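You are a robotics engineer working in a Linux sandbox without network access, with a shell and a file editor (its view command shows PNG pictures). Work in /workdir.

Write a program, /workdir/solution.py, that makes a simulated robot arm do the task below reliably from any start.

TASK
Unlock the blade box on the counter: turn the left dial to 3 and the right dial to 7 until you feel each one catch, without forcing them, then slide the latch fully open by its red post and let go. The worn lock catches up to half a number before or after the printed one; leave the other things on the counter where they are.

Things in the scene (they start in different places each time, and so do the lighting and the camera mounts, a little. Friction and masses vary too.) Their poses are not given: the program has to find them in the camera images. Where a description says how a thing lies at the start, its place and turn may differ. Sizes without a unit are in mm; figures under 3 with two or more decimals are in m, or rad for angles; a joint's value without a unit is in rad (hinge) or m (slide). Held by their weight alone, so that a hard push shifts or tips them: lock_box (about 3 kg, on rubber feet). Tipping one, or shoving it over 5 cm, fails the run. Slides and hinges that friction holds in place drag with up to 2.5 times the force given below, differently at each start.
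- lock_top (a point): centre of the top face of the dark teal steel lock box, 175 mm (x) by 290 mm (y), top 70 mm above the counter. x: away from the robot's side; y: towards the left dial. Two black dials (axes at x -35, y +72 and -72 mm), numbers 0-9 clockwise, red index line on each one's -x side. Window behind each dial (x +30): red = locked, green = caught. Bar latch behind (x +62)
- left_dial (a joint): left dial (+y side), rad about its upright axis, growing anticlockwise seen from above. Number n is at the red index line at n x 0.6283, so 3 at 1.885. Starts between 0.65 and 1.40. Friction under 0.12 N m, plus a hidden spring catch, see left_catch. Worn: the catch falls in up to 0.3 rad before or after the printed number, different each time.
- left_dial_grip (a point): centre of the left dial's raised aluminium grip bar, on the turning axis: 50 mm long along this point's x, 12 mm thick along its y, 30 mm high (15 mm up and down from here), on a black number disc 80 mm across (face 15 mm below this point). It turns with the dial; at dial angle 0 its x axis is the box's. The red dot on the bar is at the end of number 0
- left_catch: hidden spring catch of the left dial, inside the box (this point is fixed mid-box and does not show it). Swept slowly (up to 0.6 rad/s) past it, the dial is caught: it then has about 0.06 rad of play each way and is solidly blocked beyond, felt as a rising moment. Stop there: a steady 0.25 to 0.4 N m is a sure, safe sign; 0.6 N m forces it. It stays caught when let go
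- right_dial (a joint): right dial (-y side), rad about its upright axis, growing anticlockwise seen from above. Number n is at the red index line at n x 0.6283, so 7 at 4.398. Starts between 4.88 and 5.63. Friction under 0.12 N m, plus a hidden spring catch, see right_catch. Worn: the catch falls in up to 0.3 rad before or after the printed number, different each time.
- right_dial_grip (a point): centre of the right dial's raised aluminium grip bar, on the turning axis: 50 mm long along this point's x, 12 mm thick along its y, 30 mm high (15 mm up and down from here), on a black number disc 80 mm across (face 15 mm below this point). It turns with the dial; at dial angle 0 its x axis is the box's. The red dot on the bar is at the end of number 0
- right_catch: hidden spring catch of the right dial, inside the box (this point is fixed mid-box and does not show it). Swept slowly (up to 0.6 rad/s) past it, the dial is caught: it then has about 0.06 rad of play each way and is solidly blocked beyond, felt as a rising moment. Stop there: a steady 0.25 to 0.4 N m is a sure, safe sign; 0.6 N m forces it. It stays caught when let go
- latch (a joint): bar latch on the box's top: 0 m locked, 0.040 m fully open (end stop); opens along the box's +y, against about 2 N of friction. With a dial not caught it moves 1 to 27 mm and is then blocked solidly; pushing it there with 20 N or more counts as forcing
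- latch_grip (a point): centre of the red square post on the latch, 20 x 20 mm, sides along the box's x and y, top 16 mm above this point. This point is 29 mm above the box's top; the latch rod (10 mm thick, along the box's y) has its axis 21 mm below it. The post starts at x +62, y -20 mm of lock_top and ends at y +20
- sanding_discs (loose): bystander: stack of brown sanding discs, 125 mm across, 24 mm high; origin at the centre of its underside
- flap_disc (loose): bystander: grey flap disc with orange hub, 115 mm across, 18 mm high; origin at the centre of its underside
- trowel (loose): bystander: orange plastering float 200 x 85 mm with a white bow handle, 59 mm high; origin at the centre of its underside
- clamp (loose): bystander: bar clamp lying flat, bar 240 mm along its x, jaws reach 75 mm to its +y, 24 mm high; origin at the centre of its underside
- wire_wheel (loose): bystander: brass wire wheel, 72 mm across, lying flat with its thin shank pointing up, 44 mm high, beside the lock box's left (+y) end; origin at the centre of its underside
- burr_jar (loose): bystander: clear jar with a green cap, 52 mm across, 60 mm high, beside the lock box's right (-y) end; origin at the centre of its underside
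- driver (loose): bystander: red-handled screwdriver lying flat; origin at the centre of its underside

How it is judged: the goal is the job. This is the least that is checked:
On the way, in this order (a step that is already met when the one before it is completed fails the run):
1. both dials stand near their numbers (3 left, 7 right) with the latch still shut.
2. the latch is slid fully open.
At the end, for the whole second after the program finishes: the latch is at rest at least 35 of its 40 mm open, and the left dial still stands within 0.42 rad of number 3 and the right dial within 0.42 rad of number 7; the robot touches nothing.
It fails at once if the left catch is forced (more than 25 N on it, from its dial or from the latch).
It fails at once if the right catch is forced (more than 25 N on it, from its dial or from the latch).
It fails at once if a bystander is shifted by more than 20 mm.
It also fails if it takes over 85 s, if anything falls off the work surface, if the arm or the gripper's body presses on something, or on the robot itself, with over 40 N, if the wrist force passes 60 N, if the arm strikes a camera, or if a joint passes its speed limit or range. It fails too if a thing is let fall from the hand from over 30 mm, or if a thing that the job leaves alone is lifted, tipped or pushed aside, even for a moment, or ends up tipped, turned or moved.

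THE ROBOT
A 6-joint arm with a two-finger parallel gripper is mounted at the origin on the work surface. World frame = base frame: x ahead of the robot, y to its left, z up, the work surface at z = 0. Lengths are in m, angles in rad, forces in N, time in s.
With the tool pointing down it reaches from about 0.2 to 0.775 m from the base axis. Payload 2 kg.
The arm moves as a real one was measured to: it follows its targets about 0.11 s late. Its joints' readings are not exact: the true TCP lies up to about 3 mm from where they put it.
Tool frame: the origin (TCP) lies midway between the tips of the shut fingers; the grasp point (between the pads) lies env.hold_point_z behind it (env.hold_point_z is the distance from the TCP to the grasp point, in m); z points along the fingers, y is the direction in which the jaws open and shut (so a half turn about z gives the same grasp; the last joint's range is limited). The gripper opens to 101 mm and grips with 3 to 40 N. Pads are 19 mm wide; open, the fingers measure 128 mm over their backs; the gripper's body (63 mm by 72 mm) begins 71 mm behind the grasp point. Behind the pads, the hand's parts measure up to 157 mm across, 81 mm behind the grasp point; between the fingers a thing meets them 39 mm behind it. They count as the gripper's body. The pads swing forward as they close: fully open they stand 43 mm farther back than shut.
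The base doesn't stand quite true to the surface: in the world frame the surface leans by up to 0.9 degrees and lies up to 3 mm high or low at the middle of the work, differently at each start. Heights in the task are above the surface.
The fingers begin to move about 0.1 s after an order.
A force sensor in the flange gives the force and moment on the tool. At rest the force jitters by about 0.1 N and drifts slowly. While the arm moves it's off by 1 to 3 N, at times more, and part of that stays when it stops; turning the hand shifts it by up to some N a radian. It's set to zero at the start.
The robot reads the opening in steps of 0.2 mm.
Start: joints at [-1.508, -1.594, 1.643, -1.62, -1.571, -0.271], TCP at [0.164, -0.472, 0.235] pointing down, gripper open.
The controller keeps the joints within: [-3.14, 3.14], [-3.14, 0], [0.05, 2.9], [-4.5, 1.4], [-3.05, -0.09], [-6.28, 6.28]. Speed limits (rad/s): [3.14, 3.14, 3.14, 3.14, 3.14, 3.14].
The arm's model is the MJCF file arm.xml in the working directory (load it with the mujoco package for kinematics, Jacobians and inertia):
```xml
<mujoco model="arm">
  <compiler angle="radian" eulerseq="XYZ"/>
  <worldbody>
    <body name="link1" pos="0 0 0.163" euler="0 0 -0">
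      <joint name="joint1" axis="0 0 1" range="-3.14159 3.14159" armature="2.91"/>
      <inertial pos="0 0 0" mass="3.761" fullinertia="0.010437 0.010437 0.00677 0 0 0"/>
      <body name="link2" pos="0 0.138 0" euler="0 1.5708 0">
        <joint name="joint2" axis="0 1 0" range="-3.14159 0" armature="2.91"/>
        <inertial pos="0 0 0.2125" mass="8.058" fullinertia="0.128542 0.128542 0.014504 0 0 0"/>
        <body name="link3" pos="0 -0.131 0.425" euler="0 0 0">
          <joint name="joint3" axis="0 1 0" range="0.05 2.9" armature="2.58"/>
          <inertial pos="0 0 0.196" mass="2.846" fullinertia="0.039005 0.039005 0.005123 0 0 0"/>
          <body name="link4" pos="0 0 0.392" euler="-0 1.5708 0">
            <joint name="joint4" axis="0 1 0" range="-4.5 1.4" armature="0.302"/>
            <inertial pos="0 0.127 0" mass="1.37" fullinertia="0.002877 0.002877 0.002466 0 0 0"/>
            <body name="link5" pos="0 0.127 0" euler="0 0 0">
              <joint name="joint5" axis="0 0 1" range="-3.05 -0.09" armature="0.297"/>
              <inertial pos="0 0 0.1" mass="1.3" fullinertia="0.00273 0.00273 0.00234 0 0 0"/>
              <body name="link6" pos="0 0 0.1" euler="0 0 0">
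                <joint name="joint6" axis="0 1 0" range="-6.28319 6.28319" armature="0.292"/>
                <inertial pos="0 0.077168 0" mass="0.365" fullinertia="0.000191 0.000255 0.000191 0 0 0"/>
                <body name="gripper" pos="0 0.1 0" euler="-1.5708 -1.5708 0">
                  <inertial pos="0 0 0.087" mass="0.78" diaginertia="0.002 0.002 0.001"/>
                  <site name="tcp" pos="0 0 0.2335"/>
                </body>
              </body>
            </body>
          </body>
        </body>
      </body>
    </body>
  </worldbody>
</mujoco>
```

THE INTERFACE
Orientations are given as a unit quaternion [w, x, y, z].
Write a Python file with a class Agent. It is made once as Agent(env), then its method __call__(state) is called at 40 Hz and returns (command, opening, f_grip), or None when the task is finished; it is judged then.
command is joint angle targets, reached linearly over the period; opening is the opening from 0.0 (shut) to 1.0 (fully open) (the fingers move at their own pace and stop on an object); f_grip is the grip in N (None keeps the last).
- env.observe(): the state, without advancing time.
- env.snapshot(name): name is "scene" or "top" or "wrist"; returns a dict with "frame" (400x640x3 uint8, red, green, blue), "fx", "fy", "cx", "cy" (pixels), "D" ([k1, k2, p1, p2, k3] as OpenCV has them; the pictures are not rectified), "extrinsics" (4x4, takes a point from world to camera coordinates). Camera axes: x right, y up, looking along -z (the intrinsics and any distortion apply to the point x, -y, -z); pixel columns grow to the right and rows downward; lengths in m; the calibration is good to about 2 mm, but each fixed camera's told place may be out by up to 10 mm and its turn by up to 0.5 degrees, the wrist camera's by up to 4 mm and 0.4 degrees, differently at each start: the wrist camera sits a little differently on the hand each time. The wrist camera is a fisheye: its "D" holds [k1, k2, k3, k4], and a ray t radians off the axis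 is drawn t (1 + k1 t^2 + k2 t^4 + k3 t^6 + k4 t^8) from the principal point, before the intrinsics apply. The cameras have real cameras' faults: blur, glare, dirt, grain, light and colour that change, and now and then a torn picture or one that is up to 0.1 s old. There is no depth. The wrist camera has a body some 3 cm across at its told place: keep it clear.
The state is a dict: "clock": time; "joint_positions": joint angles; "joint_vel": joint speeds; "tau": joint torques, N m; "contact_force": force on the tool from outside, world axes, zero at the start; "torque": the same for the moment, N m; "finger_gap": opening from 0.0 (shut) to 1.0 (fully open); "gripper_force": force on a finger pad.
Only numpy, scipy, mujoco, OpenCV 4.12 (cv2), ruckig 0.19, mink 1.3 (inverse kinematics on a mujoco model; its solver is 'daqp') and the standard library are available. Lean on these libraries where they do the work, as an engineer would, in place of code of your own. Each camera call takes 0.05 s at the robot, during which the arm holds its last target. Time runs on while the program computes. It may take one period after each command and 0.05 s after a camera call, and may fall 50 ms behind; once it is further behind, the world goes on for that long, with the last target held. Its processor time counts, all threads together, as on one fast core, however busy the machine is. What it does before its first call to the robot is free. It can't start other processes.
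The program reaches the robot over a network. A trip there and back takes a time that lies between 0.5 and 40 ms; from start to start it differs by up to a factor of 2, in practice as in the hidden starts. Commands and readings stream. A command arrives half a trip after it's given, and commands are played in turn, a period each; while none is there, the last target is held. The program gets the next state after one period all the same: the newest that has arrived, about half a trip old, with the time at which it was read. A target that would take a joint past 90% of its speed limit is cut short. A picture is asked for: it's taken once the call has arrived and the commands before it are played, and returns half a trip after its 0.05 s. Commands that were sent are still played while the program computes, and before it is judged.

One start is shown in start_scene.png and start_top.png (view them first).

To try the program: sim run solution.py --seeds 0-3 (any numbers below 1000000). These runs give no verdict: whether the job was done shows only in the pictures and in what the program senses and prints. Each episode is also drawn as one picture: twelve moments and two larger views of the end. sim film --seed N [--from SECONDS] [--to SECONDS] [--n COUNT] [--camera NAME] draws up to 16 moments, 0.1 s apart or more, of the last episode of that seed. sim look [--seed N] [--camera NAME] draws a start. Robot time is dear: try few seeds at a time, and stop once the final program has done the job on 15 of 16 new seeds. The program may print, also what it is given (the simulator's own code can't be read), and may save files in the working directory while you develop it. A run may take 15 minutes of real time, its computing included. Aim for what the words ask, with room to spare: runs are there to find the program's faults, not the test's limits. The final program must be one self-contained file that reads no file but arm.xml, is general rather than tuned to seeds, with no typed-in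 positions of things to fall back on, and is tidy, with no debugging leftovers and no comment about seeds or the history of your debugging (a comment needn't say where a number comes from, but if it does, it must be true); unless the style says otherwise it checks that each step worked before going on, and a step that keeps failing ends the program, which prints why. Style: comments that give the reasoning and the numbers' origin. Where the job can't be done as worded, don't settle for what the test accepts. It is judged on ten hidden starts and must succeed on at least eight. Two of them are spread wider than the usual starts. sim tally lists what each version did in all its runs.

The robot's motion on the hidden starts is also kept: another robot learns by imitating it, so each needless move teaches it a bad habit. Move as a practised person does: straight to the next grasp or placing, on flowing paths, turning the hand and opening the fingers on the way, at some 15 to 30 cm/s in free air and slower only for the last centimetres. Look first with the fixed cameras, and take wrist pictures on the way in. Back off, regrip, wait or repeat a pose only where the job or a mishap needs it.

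View /workdir/start_scene.png

View /workdir/start_top.png

```bash
cd /workdir; ls -la; sim --help; sim run --help; sim look --help; sim film --help; nproc; python -V
```

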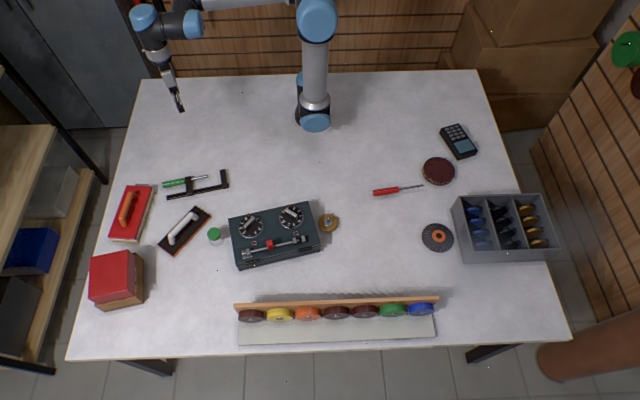

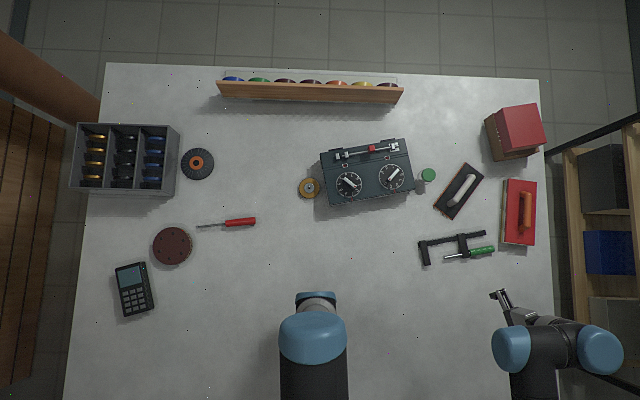

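```text
total 704
drwxr-xr-x  3 agent agent   4096 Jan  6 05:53 .
drwxr-xr-x 23 root  root    4096 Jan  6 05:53 ..
-rw-r--r--  1 agent agent   1909 Jan  1  1970 arm.xml
drwxr-xr-x  2 agent agent   4096 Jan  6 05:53 pics
-rw-r--r--  1 agent agent 298075 Jan  1  1970 start_scene.png
-rw-r--r--  1 agent agent 401880 Jan  1  1970 start_top.png
usage: sim [-h] {run,look,film,tally} ...

positional arguments:
  {run,look,film,tally}

options:
  -h, --help            show this help message and exit
usage: sim run [-h] [--seeds SEEDS] [--film] program

positional arguments:
  program

options:
  -h, --help     show this help message and exit
  --seeds SEEDS
  --film
usage: sim look [-h] [--seed SEED] [--camera CAMERA]

options:
  -h, --help       show this help message and exit
  --seed SEED
  --camera CAMERA
usage: sim film [-h] [--seed SEED] [--from START] [--to STOP] [--n N]
                [--camera CAMERA]

options:
  -h, --help       show this help message and exit
  --seed SEED
  --from START
  --to STOP
  --n N
  --camera CAMERA
4
Python 3.13.15
```

```bash
cd /workdir; mkdir -p dev; cat > dev/grab.py <<'E'
import numpy as np, pickle, time
class Agent:
    def __init__(s, env):
        s.env=env
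    def __call__(s, st):
        d={n:s.env.snapshot(n) for n in ("top","scene","wrist")}
        d['st']=st
        np.set_printoptions(precision=4,suppress=True)
        for n in ("top","scene","wrist"):
            print(n,{k:v for k,v in d[n].items() if k!='frame'}, np.linalg.inv(d[n]['extrinsics']))
        print(st, s.env.hold_point_z, [a for a in dir(s.env) if a[0]!='_'])
        pickle.dump(d,open('/workdir/dev/g_%d.pkl'%int(time.time()*1000),'wb'))
        return None
E
time sim run dev/grab.py --seeds 0-1; ls dev pics; sim look --seed 0 --camera wrist
```

```text
seed 0: ran (1.47 s)
  peaks (forces smoothed over 0.04 s; joint_speed as a share of its limit): {'wrist_N': 0.03, 'joint_speed': 0.0}
  printed:
    top {'fx': 366.35, 'fy': 366.46, 'cx': 321.98, 'cy': 193.03, 'D': array([-0.0326,  0.0369, -0.0002, -0.0002, -0.0128]), 'extrinsics': array([[-0.0101, -0.9999, -0.007 ,  0.0118],
           [ 0.9845, -0.0112,  0.1749, -0.5162],
           [-0.1749, -0.0051,  0.9846, -1.1692],
           [ 0.    ,  0.    ,  0.    ,  1.    ]])} [[-0.0101  0.9845 -0.1749  0.3038]
     [-0.9999 -0.0112 -0.0051  0.0001]
     [-0.007   0.1749  0.9846  1.2415]
     [ 0.      0.      0.      1.    ]]
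    scene {'fx': 390.11, 'fy': 389.63, 'cx': 318.37, 'cy': 201.48, 'D': array([-0.0535,  0.0622,  0.    ,  0.0009, -0.0204]), 'extrinsics': array([[ 0.0695,  0.9975,  0.0157, -0.0604],
           [-0.862 ,  0.0521,  0.5042,  0.3766],
           [ 0.5021, -0.0485,  0.8635, -1.7101],
           [ 0.    ,  0.    ,  0.    ,  1.    ]])} [[ 0.0695 -0.862   0.5021  1.1874]
     [ 0.9975  0.0521 -0.0485 -0.0424]
     [ 0.0157  0.5042  0.8635  1.2877]
     [ 0.      0.      0.      1.    ]]
    wrist {'fx': 299.90000000000003, 'fy': 299.96, 'cx': 322.62, 'cy': 211.208, 'D': array([-0.0225,  0.001 , -0.0017, -0.    ]), 'extrinsics': array([[-0.9448, -0.3278, -0.0004,  0.0184],
           [ 0.3019, -0.8697, -0.3904, -0.3819],
           [ 0.1276, -0.3689,  0.9207, -0.6053],
           [ 0.    ,  0.    ,  0.    ,  1.    ]])} [[-0.9448  0.3019  0.1276  0.2099]
     [-0.3278 -0.8697 -0.3689 -0.5494]
     [-0.0004 -0.3904  0.9207  0.4082]
     [ 0.      0.      0.      1.    ]]
    {'clock': 0.0, 'joint_positions': array([-1.5083, -1.5939,  1.6434, -1.6203, -1.5708, -0.2713]), 'joint_vel': array([ 0.002 , -0.0007, -0.003 , -0.002 , -0.0022, -0.0003]), 'tau': array([ -0.125 , -21.0417, -22.5305,  -2.4183,  -0.01  ,   0.0043]), 'contact_force': array([0., 0., 0.]), 'torque': array([-0.    , -0.0006,  0.0003]), 'gripper_force': 0.0, 'finger_gap': 0.9995039682539683} 0.015 ['Unreachable', 'hold_point_z', 'observe', 'snapshot']
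seed 1: ran (1.47 s)
  peaks (forces smoothed over 0.04 s; joint_speed as a share of its limit): {'wrist_N': 0.02, 'joint_speed': 0.0}
  printed:
    top {'fx': 366.35, 'fy': 366.46, 'cx': 321.98, 'cy': 193.03, 'D': array([-0.0326,  0.0369, -0.0002, -0.0002, -0.0128]), 'extrinsics': array([[-0.0198, -0.9998, -0.0061,  0.0371],
           [ 0.985 , -0.0205,  0.1713, -0.5074],
           [-0.1714, -0.0026,  0.9852, -1.1897],
           [ 0.    ,  0.    ,  0.    ,  1.    ]])} [[-0.0198  0.985  -0.1714  0.2966]
     [-0.9998 -0.0205 -0.0026  0.0235]
     [-0.0061  0.1713  0.9852  1.2592]
     [ 0.      0.      0.      1.    ]]
    scene {'fx': 390.11, 'fy': 389.63, 'cx': 318.37, 'cy': 201.48, 'D': array([-0.0535,  0.0622,  0.    ,  0.0009, -0.0204]), 'extrinsics': array([[ 0.1085,  0.9941,  0.0058, -0.0875],
           [-0.8476,  0.0894,  0.523 ,  0.3818],
           [ 0.5194, -0.0617,  0.8523, -1.6823],
           [ 0.    ,  0.    ,  0.    ,  1.    ]])} [[ 0.1085 -0.8476  0.5194  1.207 ]
     [ 0.9941  0.0894 -0.0617 -0.0509]
     [ 0.0058  0.523   0.8523  1.2347]
     [ 0.      0.      0.      1.    ]]
    wrist {'fx': 299.90000000000003, 'fy': 299.96, 'cx': 322.62, 'cy': 211.208, 'D': array([-0.0225,  0.001 , -0.0017, -0.    ]), 'extrinsics': array([[-0.9448, -0.3278, -0.0004,  0.0184],
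           [ 0.3019, -0.8697, -0.3904, -0.3819],
           [ 0.1276, -0.3689,  0.9207, -0.6052],
           [ 0.    ,  0.    ,  0.    ,  1.    ]])} [[-0.9448  0.3019  0.1276  0.2099]
     [-0.3278 -0.8697 -0.3689 -0.5494]
     [-0.0004 -0.3904  0.9207  0.4081]
     [ 0.      0.      0.      1.    ]]
    {'clock': 0.0, 'joint_positions': array([-1.5083, -1.5939,  1.6434, -1.6203, -1.5708, -0.2713]), 'joint_vel': array([-0.001 ,  0.0003, -0.0026,  0.0002,  0.0032,  0.0026]), 'tau': array([  0.2845, -21.4043, -22.5014,  -2.4024,   0.0235,   0.0097]), 'contact_force': array([0., 0., 0.]), 'torque': array([0.0065, 0.0044, 0.0025]), 'gripper_force': 0.0, 'finger_gap': 0.9995039682539683} 0.015 ['Unreachable', 'hold_point_z', 'observe', 'snapshot']
2 run
dev:
g_1799214858632.pkl
g_1799214858730.pkl
grab.py

pics:
picture: /workdir/pics/look_1.png

real	0m13.959s
user	0m0.038s
sys	0m0.012s
```

View /workdir/pics/look_1.png

```bash
cd /workdir; for s in 1 2 3 4 5 6 7 8 9 10 11 12; do sim look --seed $s --camera top; done; ls pics; python -c "import matplotlib" 
```

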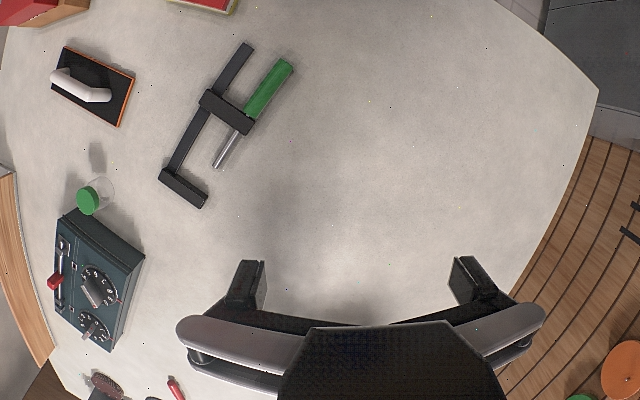

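```text
picture: /workdir/pics/look_2.png
picture: /workdir/pics/look_3.png
picture: /workdir/pics/look_4.png
picture: /workdir/pics/look_5.png
picture: /workdir/pics/look_6.png
picture: /workdir/pics/look_7.png
picture: /workdir/pics/look_8.png
picture: /workdir/pics/look_9.png
picture: /workdir/pics/look_10.png
picture: /workdir/pics/look_11.png
picture: /workdir/pics/look_12.png
picture: /workdir/pics/look_13.png
look_1.png
look_10.png
look_11.png
look_12.png
look_13.png
look_2.png
look_3.png
look_4.png
look_5.png
look_6.png
look_7.png
look_8.png
look_9.png
Traceback (most recent call last):
  File "<string>", line 1, in <module>
    import matplotlib
ModuleNotFoundError: No module named 'matplotlib'
```

```bash
cd /workdir; python -c "
import cv2,numpy as np
I=[cv2.imread(f'pics/look_{i}.png') for i in range(2,14)]
cv2.imwrite('dev/m.png',np.vstack([np.hstack(I[i*3:i*3+3]) for i in range(4)]))
a=cv2.imread('start_top.png')[120:230,290:450];b=cv2.imread('start_scene.png')[180:290,195:355];c=cv2.imread('pics/look_1.png')[200:360,20:180]
cv2.imwrite('dev/z.png',np.hstack([cv2.resize(x,None,fx=660/x.shape[0],fy=660/x.shape[0],interpolation=cv2.INTER_CUBIC) for x in (a,b,c)]))
"
```

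View /workdir/dev/m.png

View /workdir/dev/z.png

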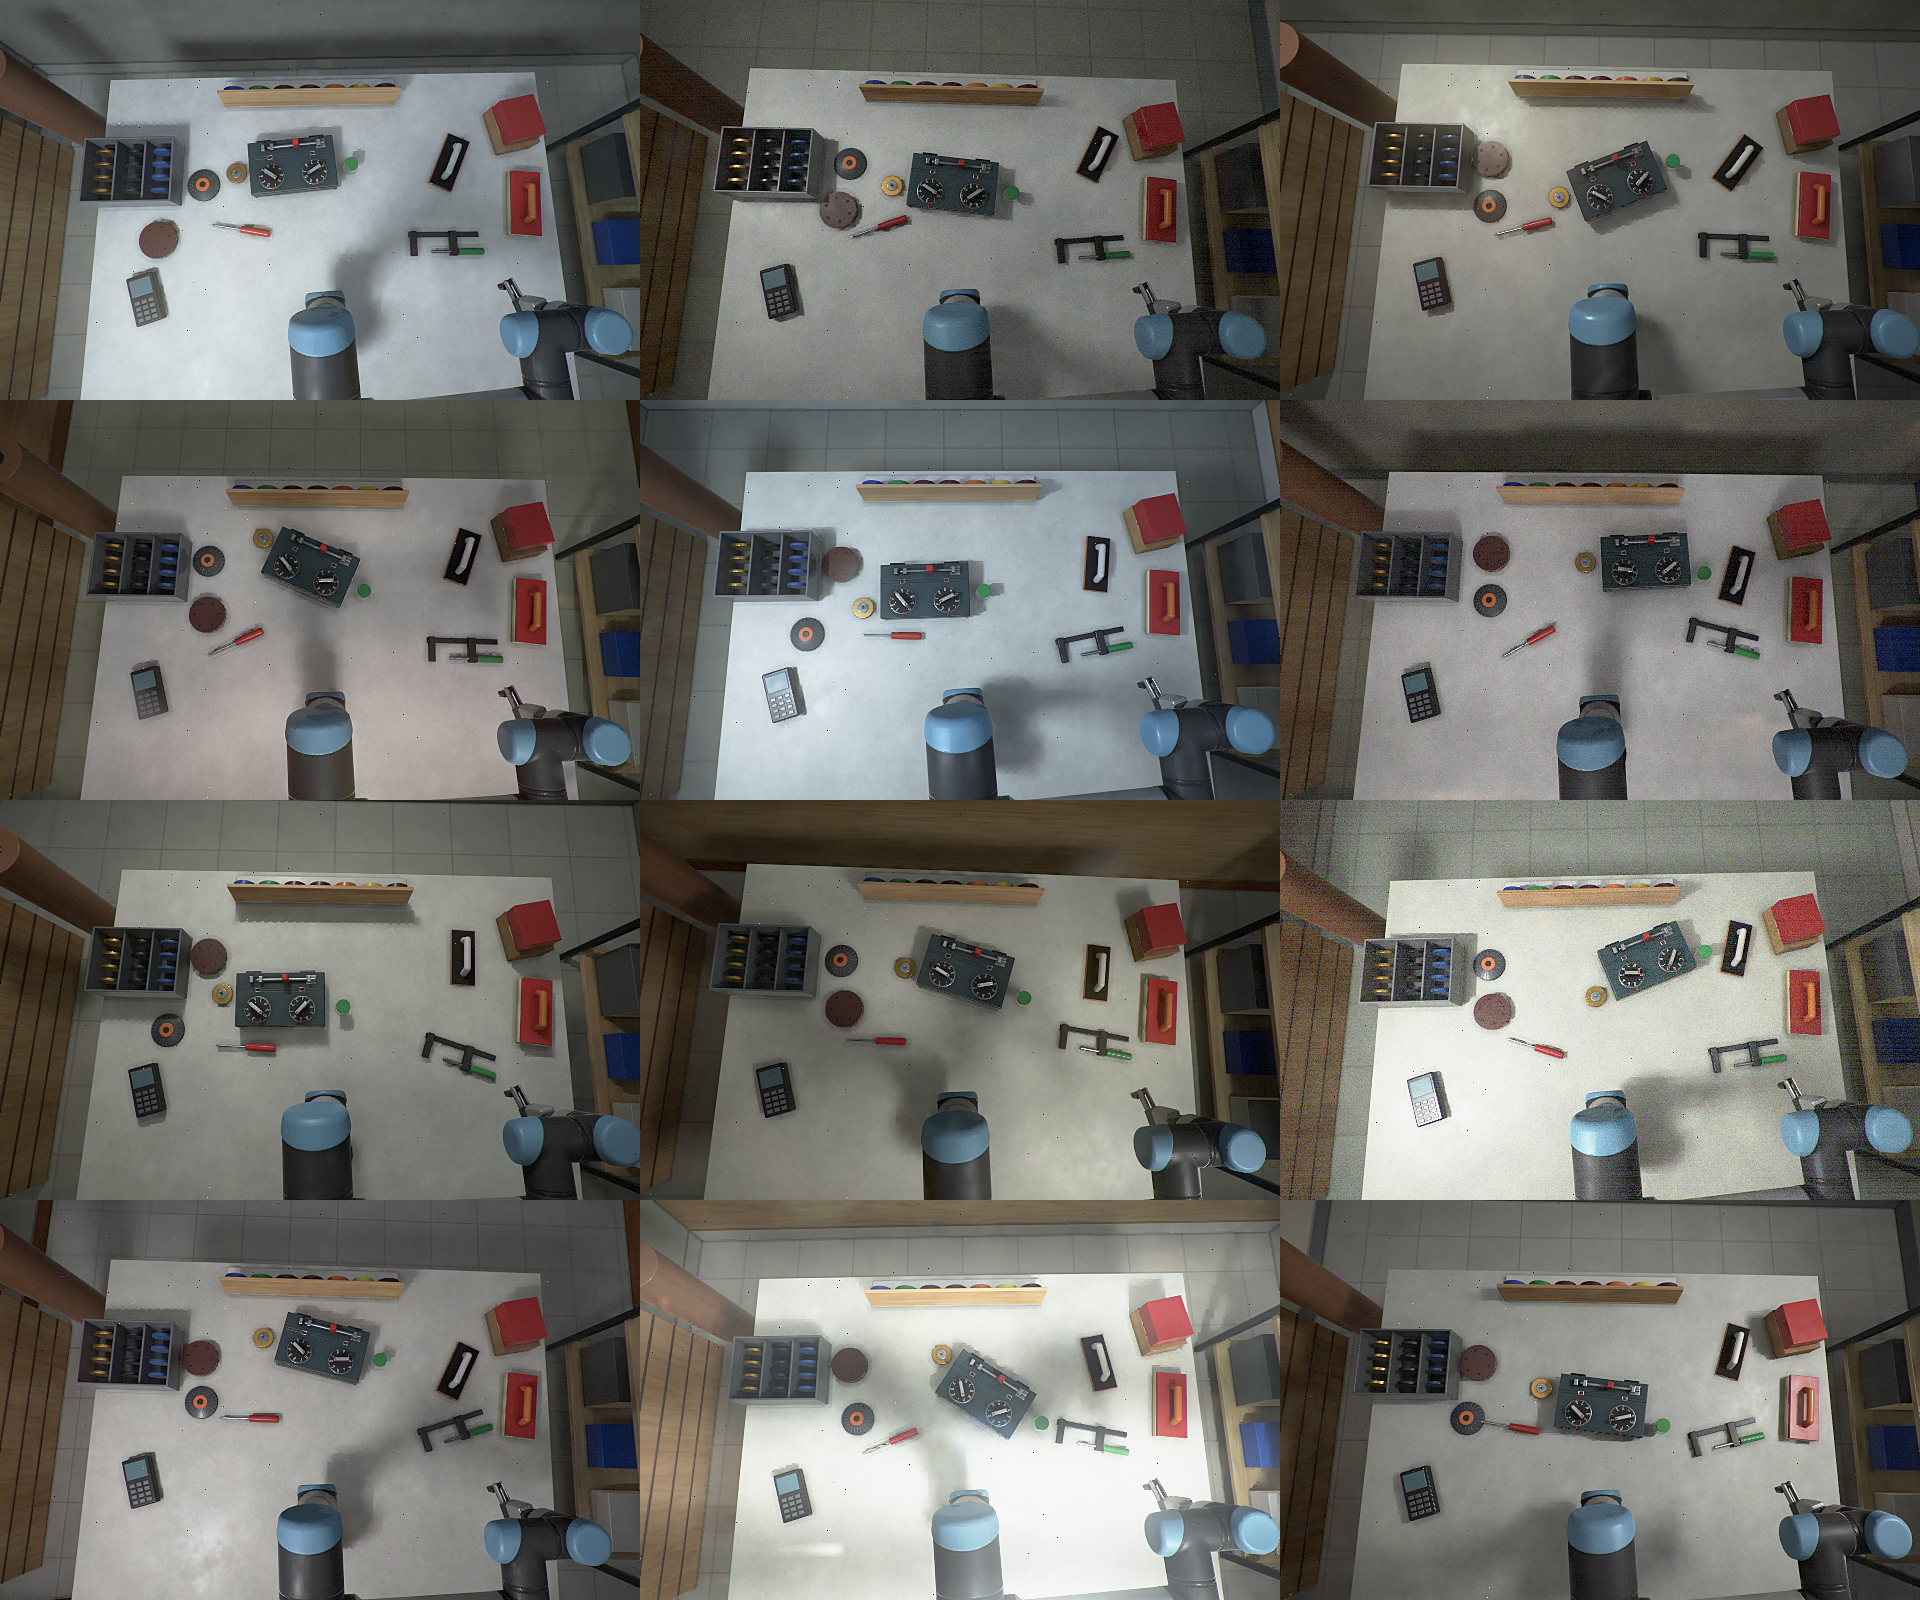

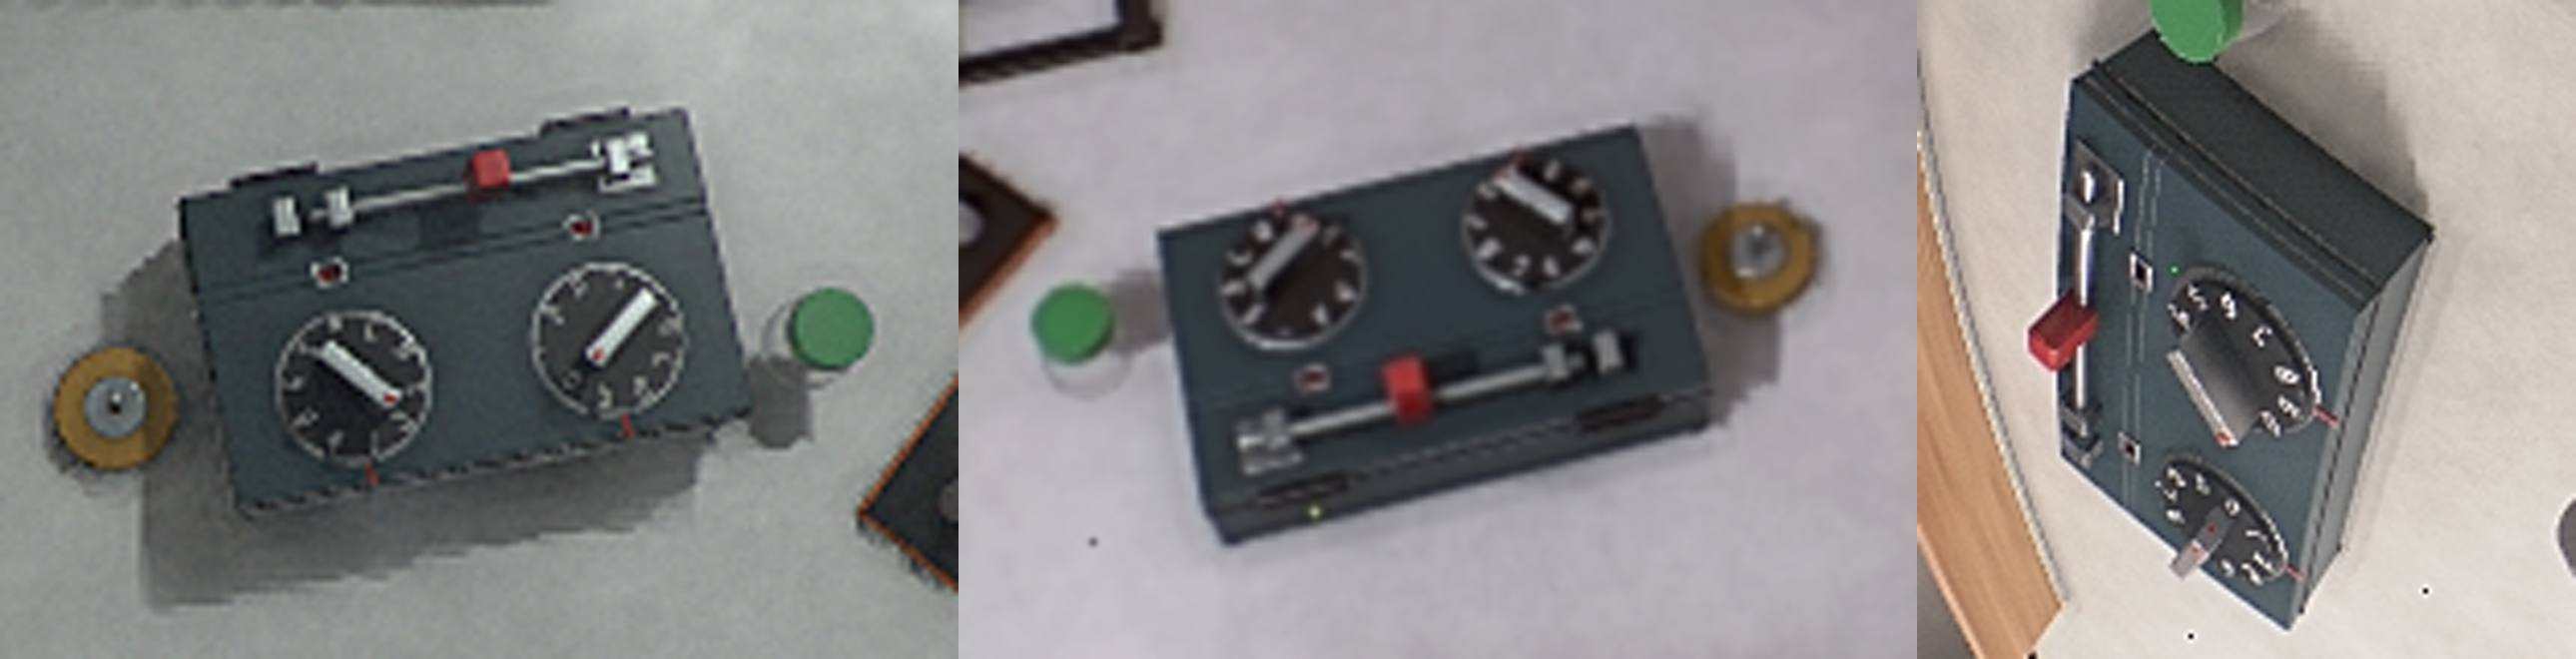

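```bash
cd /workdir; cat > dev/core.py <<'E'
import cv2, mink, mujoco, numpy as np, ruckig
from scipy.spatial.transform import Rotation
cv2.setNumThreads(1)
DT=0.025
def rot2(a):
    c,s=np.cos(a),np.sin(a); return np.array([[c,-s],[s,c]])
class Picture:
    def __init__(s,shot,fisheye):
        s.rgb=shot['frame']; s.fisheye=fisheye; s.D=np.asarray(shot['D'],float)
        s.K=np.array([[shot['fx'],0,shot['cx']],[0,shot['fy'],shot['cy']],[0,0,1.]])
        s.E=np.diag([1.,-1,-1])@np.asarray(shot['extrinsics'])[:3]
        s.eye=-s.E[:,:3].T@s.E[:,3]
    def top_view(s,centre,yaw,half,step):
        """rows along x, cols along y"""
        nx,ny=(2*np.round(np.array(half)/step).astype(int)+1)
        R=np.eye(3); R[:2,:2]=rot2(yaw)
        origin=np.array(centre)-R@np.array([(nx-1)/2*step,(ny-1)/2*step,0])
        H=s.E[:,:3]@np.c_[R[:,1]*step,R[:,0]*step,origin-s.eye]
        f=cv2.fisheye.initUndistortRectifyMap if s.fisheye else cv2.initUndistortRectifyMap
        mx,my=f(s.K,s.D,np.linalg.inv(H),np.eye(3),(int(ny),int(nx)),cv2.CV_32FC1)
        return cv2.remap(s.rgb,mx,my,cv2.INTER_LINEAR,borderMode=cv2.BORDER_REPLICATE)
def template(yaw,step,half):
    n=round(half/step); k=3
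    g=(np.arange((2*n+1)*k)-((2*n+1)*k-1)/2)*step/k
    X,Y=np.meshgrid(g,g,indexing='ij'); c,s=np.cos(yaw),np.sin(yaw)
    x,y=c*X+s*Y,-s*X+c*Y
    t=np.ones_like(x); t[(abs(x)<.0875)&(abs(y)<.145)]=.3
    r=np.hypot(x+.035,abs(y)-.072)
    t[r<.042]=.8; t[r<.039]=.2; t[r<.012]=.7
    t[(abs(x-.062)<.005)&(abs(y)<.11)]=.8
    return cv2.resize(t.astype(np.float32),(2*n+1,)*2,interpolation=cv2.INTER_AREA)
def find_box(p):
    st=.005
    v=p.top_view((.52,0,.075),0,(.4,.55),st).astype(np.float32).mean(2)
    best=(-1,)
    for yaw in np.arange(-1,1.01,.05):
        t=template(yaw,st,.17)
        m=cv2.matchTemplate(v,t,cv2.TM_CCOEFF_NORMED); _,sc,_,(j,i)=cv2.minMaxLoc(m)
        if sc>best[0]: best=(sc,.52-.4+.17+i*st,-.55+.17+j*st,yaw)
    return best
class Arm:
    def __init__(s):
        s.model=mujoco.MjModel.from_xml_path('arm.xml'); s.conf=mink.Configuration(s.model)
        s.task=mink.FrameTask('tcp','site',1.,1.)
    def fk(s,q):
        s.conf.update(q); T=s.conf.get_transform_frame_to_world('tcp','site').as_matrix()
        return T
    def ik(s,p):
        c,n=np.cos(p[3]),np.sin(p[3])
        R=np.array([[c,n,0],[n,-c,0],[0,0,-1]])
        s.task.set_target(mink.SE3.from_rotation_and_translation(mink.SO3.from_matrix(R),p[:3]))
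        for _ in range(2):
            s.conf.integrate_inplace(mink.solve_ik(s.conf,[s.task],DT,'daqp',1e-9),DT)
        return s.conf.q.copy()
E
cat > dev/mk.sh <<'E'
cat dev/core.py $1 > dev/tmp.py
E
cat > dev/look.py <<'E'
import pickle,time
class Agent:
    def __init__(s,env):
        s.env=env; s.arm=Arm(); s.g=s.run(); s.open=1
    def __call__(s,st):
        s.st=st
        return next(s.g,None)
    def move(s,p,T):
        p0=s.p.copy(); n=int(T/DT)
        for i in range(1,n+16):
            u=min(1,i/n); s.p=p0+(np.array(p)-p0)*u**3*(10-15*u+6*u*u)
            yield s.arm.ik(s.p),s.open,20
    def run(s):
        d={n:s.env.snapshot(n) for n in ('top','scene','wrist')}
        sc,x,y,a=find_box(Picture(d['top'],False)); print(sc,x,y,a)
        T=s.arm.fk(s.st['joint_positions']); print(T); y0=np.arctan2(T[1,0],T[0,0])
        s.p=np.r_[T[:3,3],y0]; d['box']=(x,y,a); d['w']=[]; s.open=.42
        off=0 if abs(y0-1.9)<1 else -np.pi
        for bx,by,z,an in [(-.035,-.072,.2,2.1),(-.035,-.072,.15,2.1),(-.035,.072,.15,1.0),(.062,-.02,.15,1.57)]:
            yield from s.move([*(np.array([x,y])+rot2(a)@[bx,by]),z,a+an+off],2.5 if z==.2 else 1)
            d['w'].append((s.env.snapshot('wrist'),s.p.copy(),s.st))
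        pickle.dump(d,open('/workdir/dev/l_%.3f_%.3f.pkl'%(x,y),'wb'))
E
sh dev/mk.sh dev/look.py; sim run dev/tmp.py --seeds 0-2; ls dev
```

```text
seed 0: ran (8.72 s)
  peaks (forces smoothed over 0.04 s; joint_speed as a share of its limit): {'wrist_N': 0.88, 'joint_speed': 0.79}
  printed:
    0.8290519118309021 0.5650000000000001 -0.09000000000000002 -0.2999999999999994
    [[ 3.27639420e-01 -9.44802842e-01 -8.11530726e-06  1.63819218e-01]
     [-9.44802842e-01 -3.27639420e-01  1.42097263e-05 -4.72389247e-01]
     [-1.60842844e-05  3.01169888e-06 -1.00000000e+00  2.34982832e-01]
     [ 0.00000000e+00  0.00000000e+00  0.00000000e+00  1.00000000e+00]]
seed 1: ran (8.71 s)
  peaks (forces smoothed over 0.04 s; joint_speed as a share of its limit): {'wrist_N': 0.88, 'joint_speed': 0.78}
  printed:
    0.838394045829773 0.605 0.125 0.10000000000000098
    [[ 3.27628083e-01 -9.44806774e-01 -7.36590179e-06  1.63819482e-01]
     [-9.44806774e-01 -3.27628083e-01  2.23319207e-06 -4.72393474e-01]
     [-4.52321127e-06  6.22769747e-06 -1.00000000e+00  2.34988731e-01]
     [ 0.00000000e+00  0.00000000e+00  0.00000000e+00  1.00000000e+00]]
seed 2: ran (8.71 s)
  peaks (forces smoothed over 0.04 s; joint_speed as a share of its limit): {'wrist_N': 0.88, 'joint_speed': 0.8}
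  printed:
    0.8236680030822754 0.55 0.03999999999999998 -0.0999999999999992
    [[ 3.27639420e-01 -9.44802842e-01 -7.36592859e-06  1.63825151e-01]
     [-9.44802842e-01 -3.27639420e-01  2.23310368e-06 -4.72391508e-01]
     [-4.52321127e-06  6.22769747e-06 -1.00000000e+00  2.34988731e-01]
     [ 0.00000000e+00  0.00000000e+00  0.00000000e+00  1.00000000e+00]]
seed 0 drawn, picture: /workdir/pics/film_5_0.png
seed 1 drawn, picture: /workdir/pics/film_5_1.png
seed 2 drawn, picture: /workdir/pics/film_5_2.png
3 run
core.py
g_1799214858632.pkl
g_1799214858730.pkl
grab.py
l_0.550_0.040.pkl
l_0.565_-0.090.pkl
l_0.605_0.125.pkl
look.py
m.png
mk.sh
tmp.py
z.png
```

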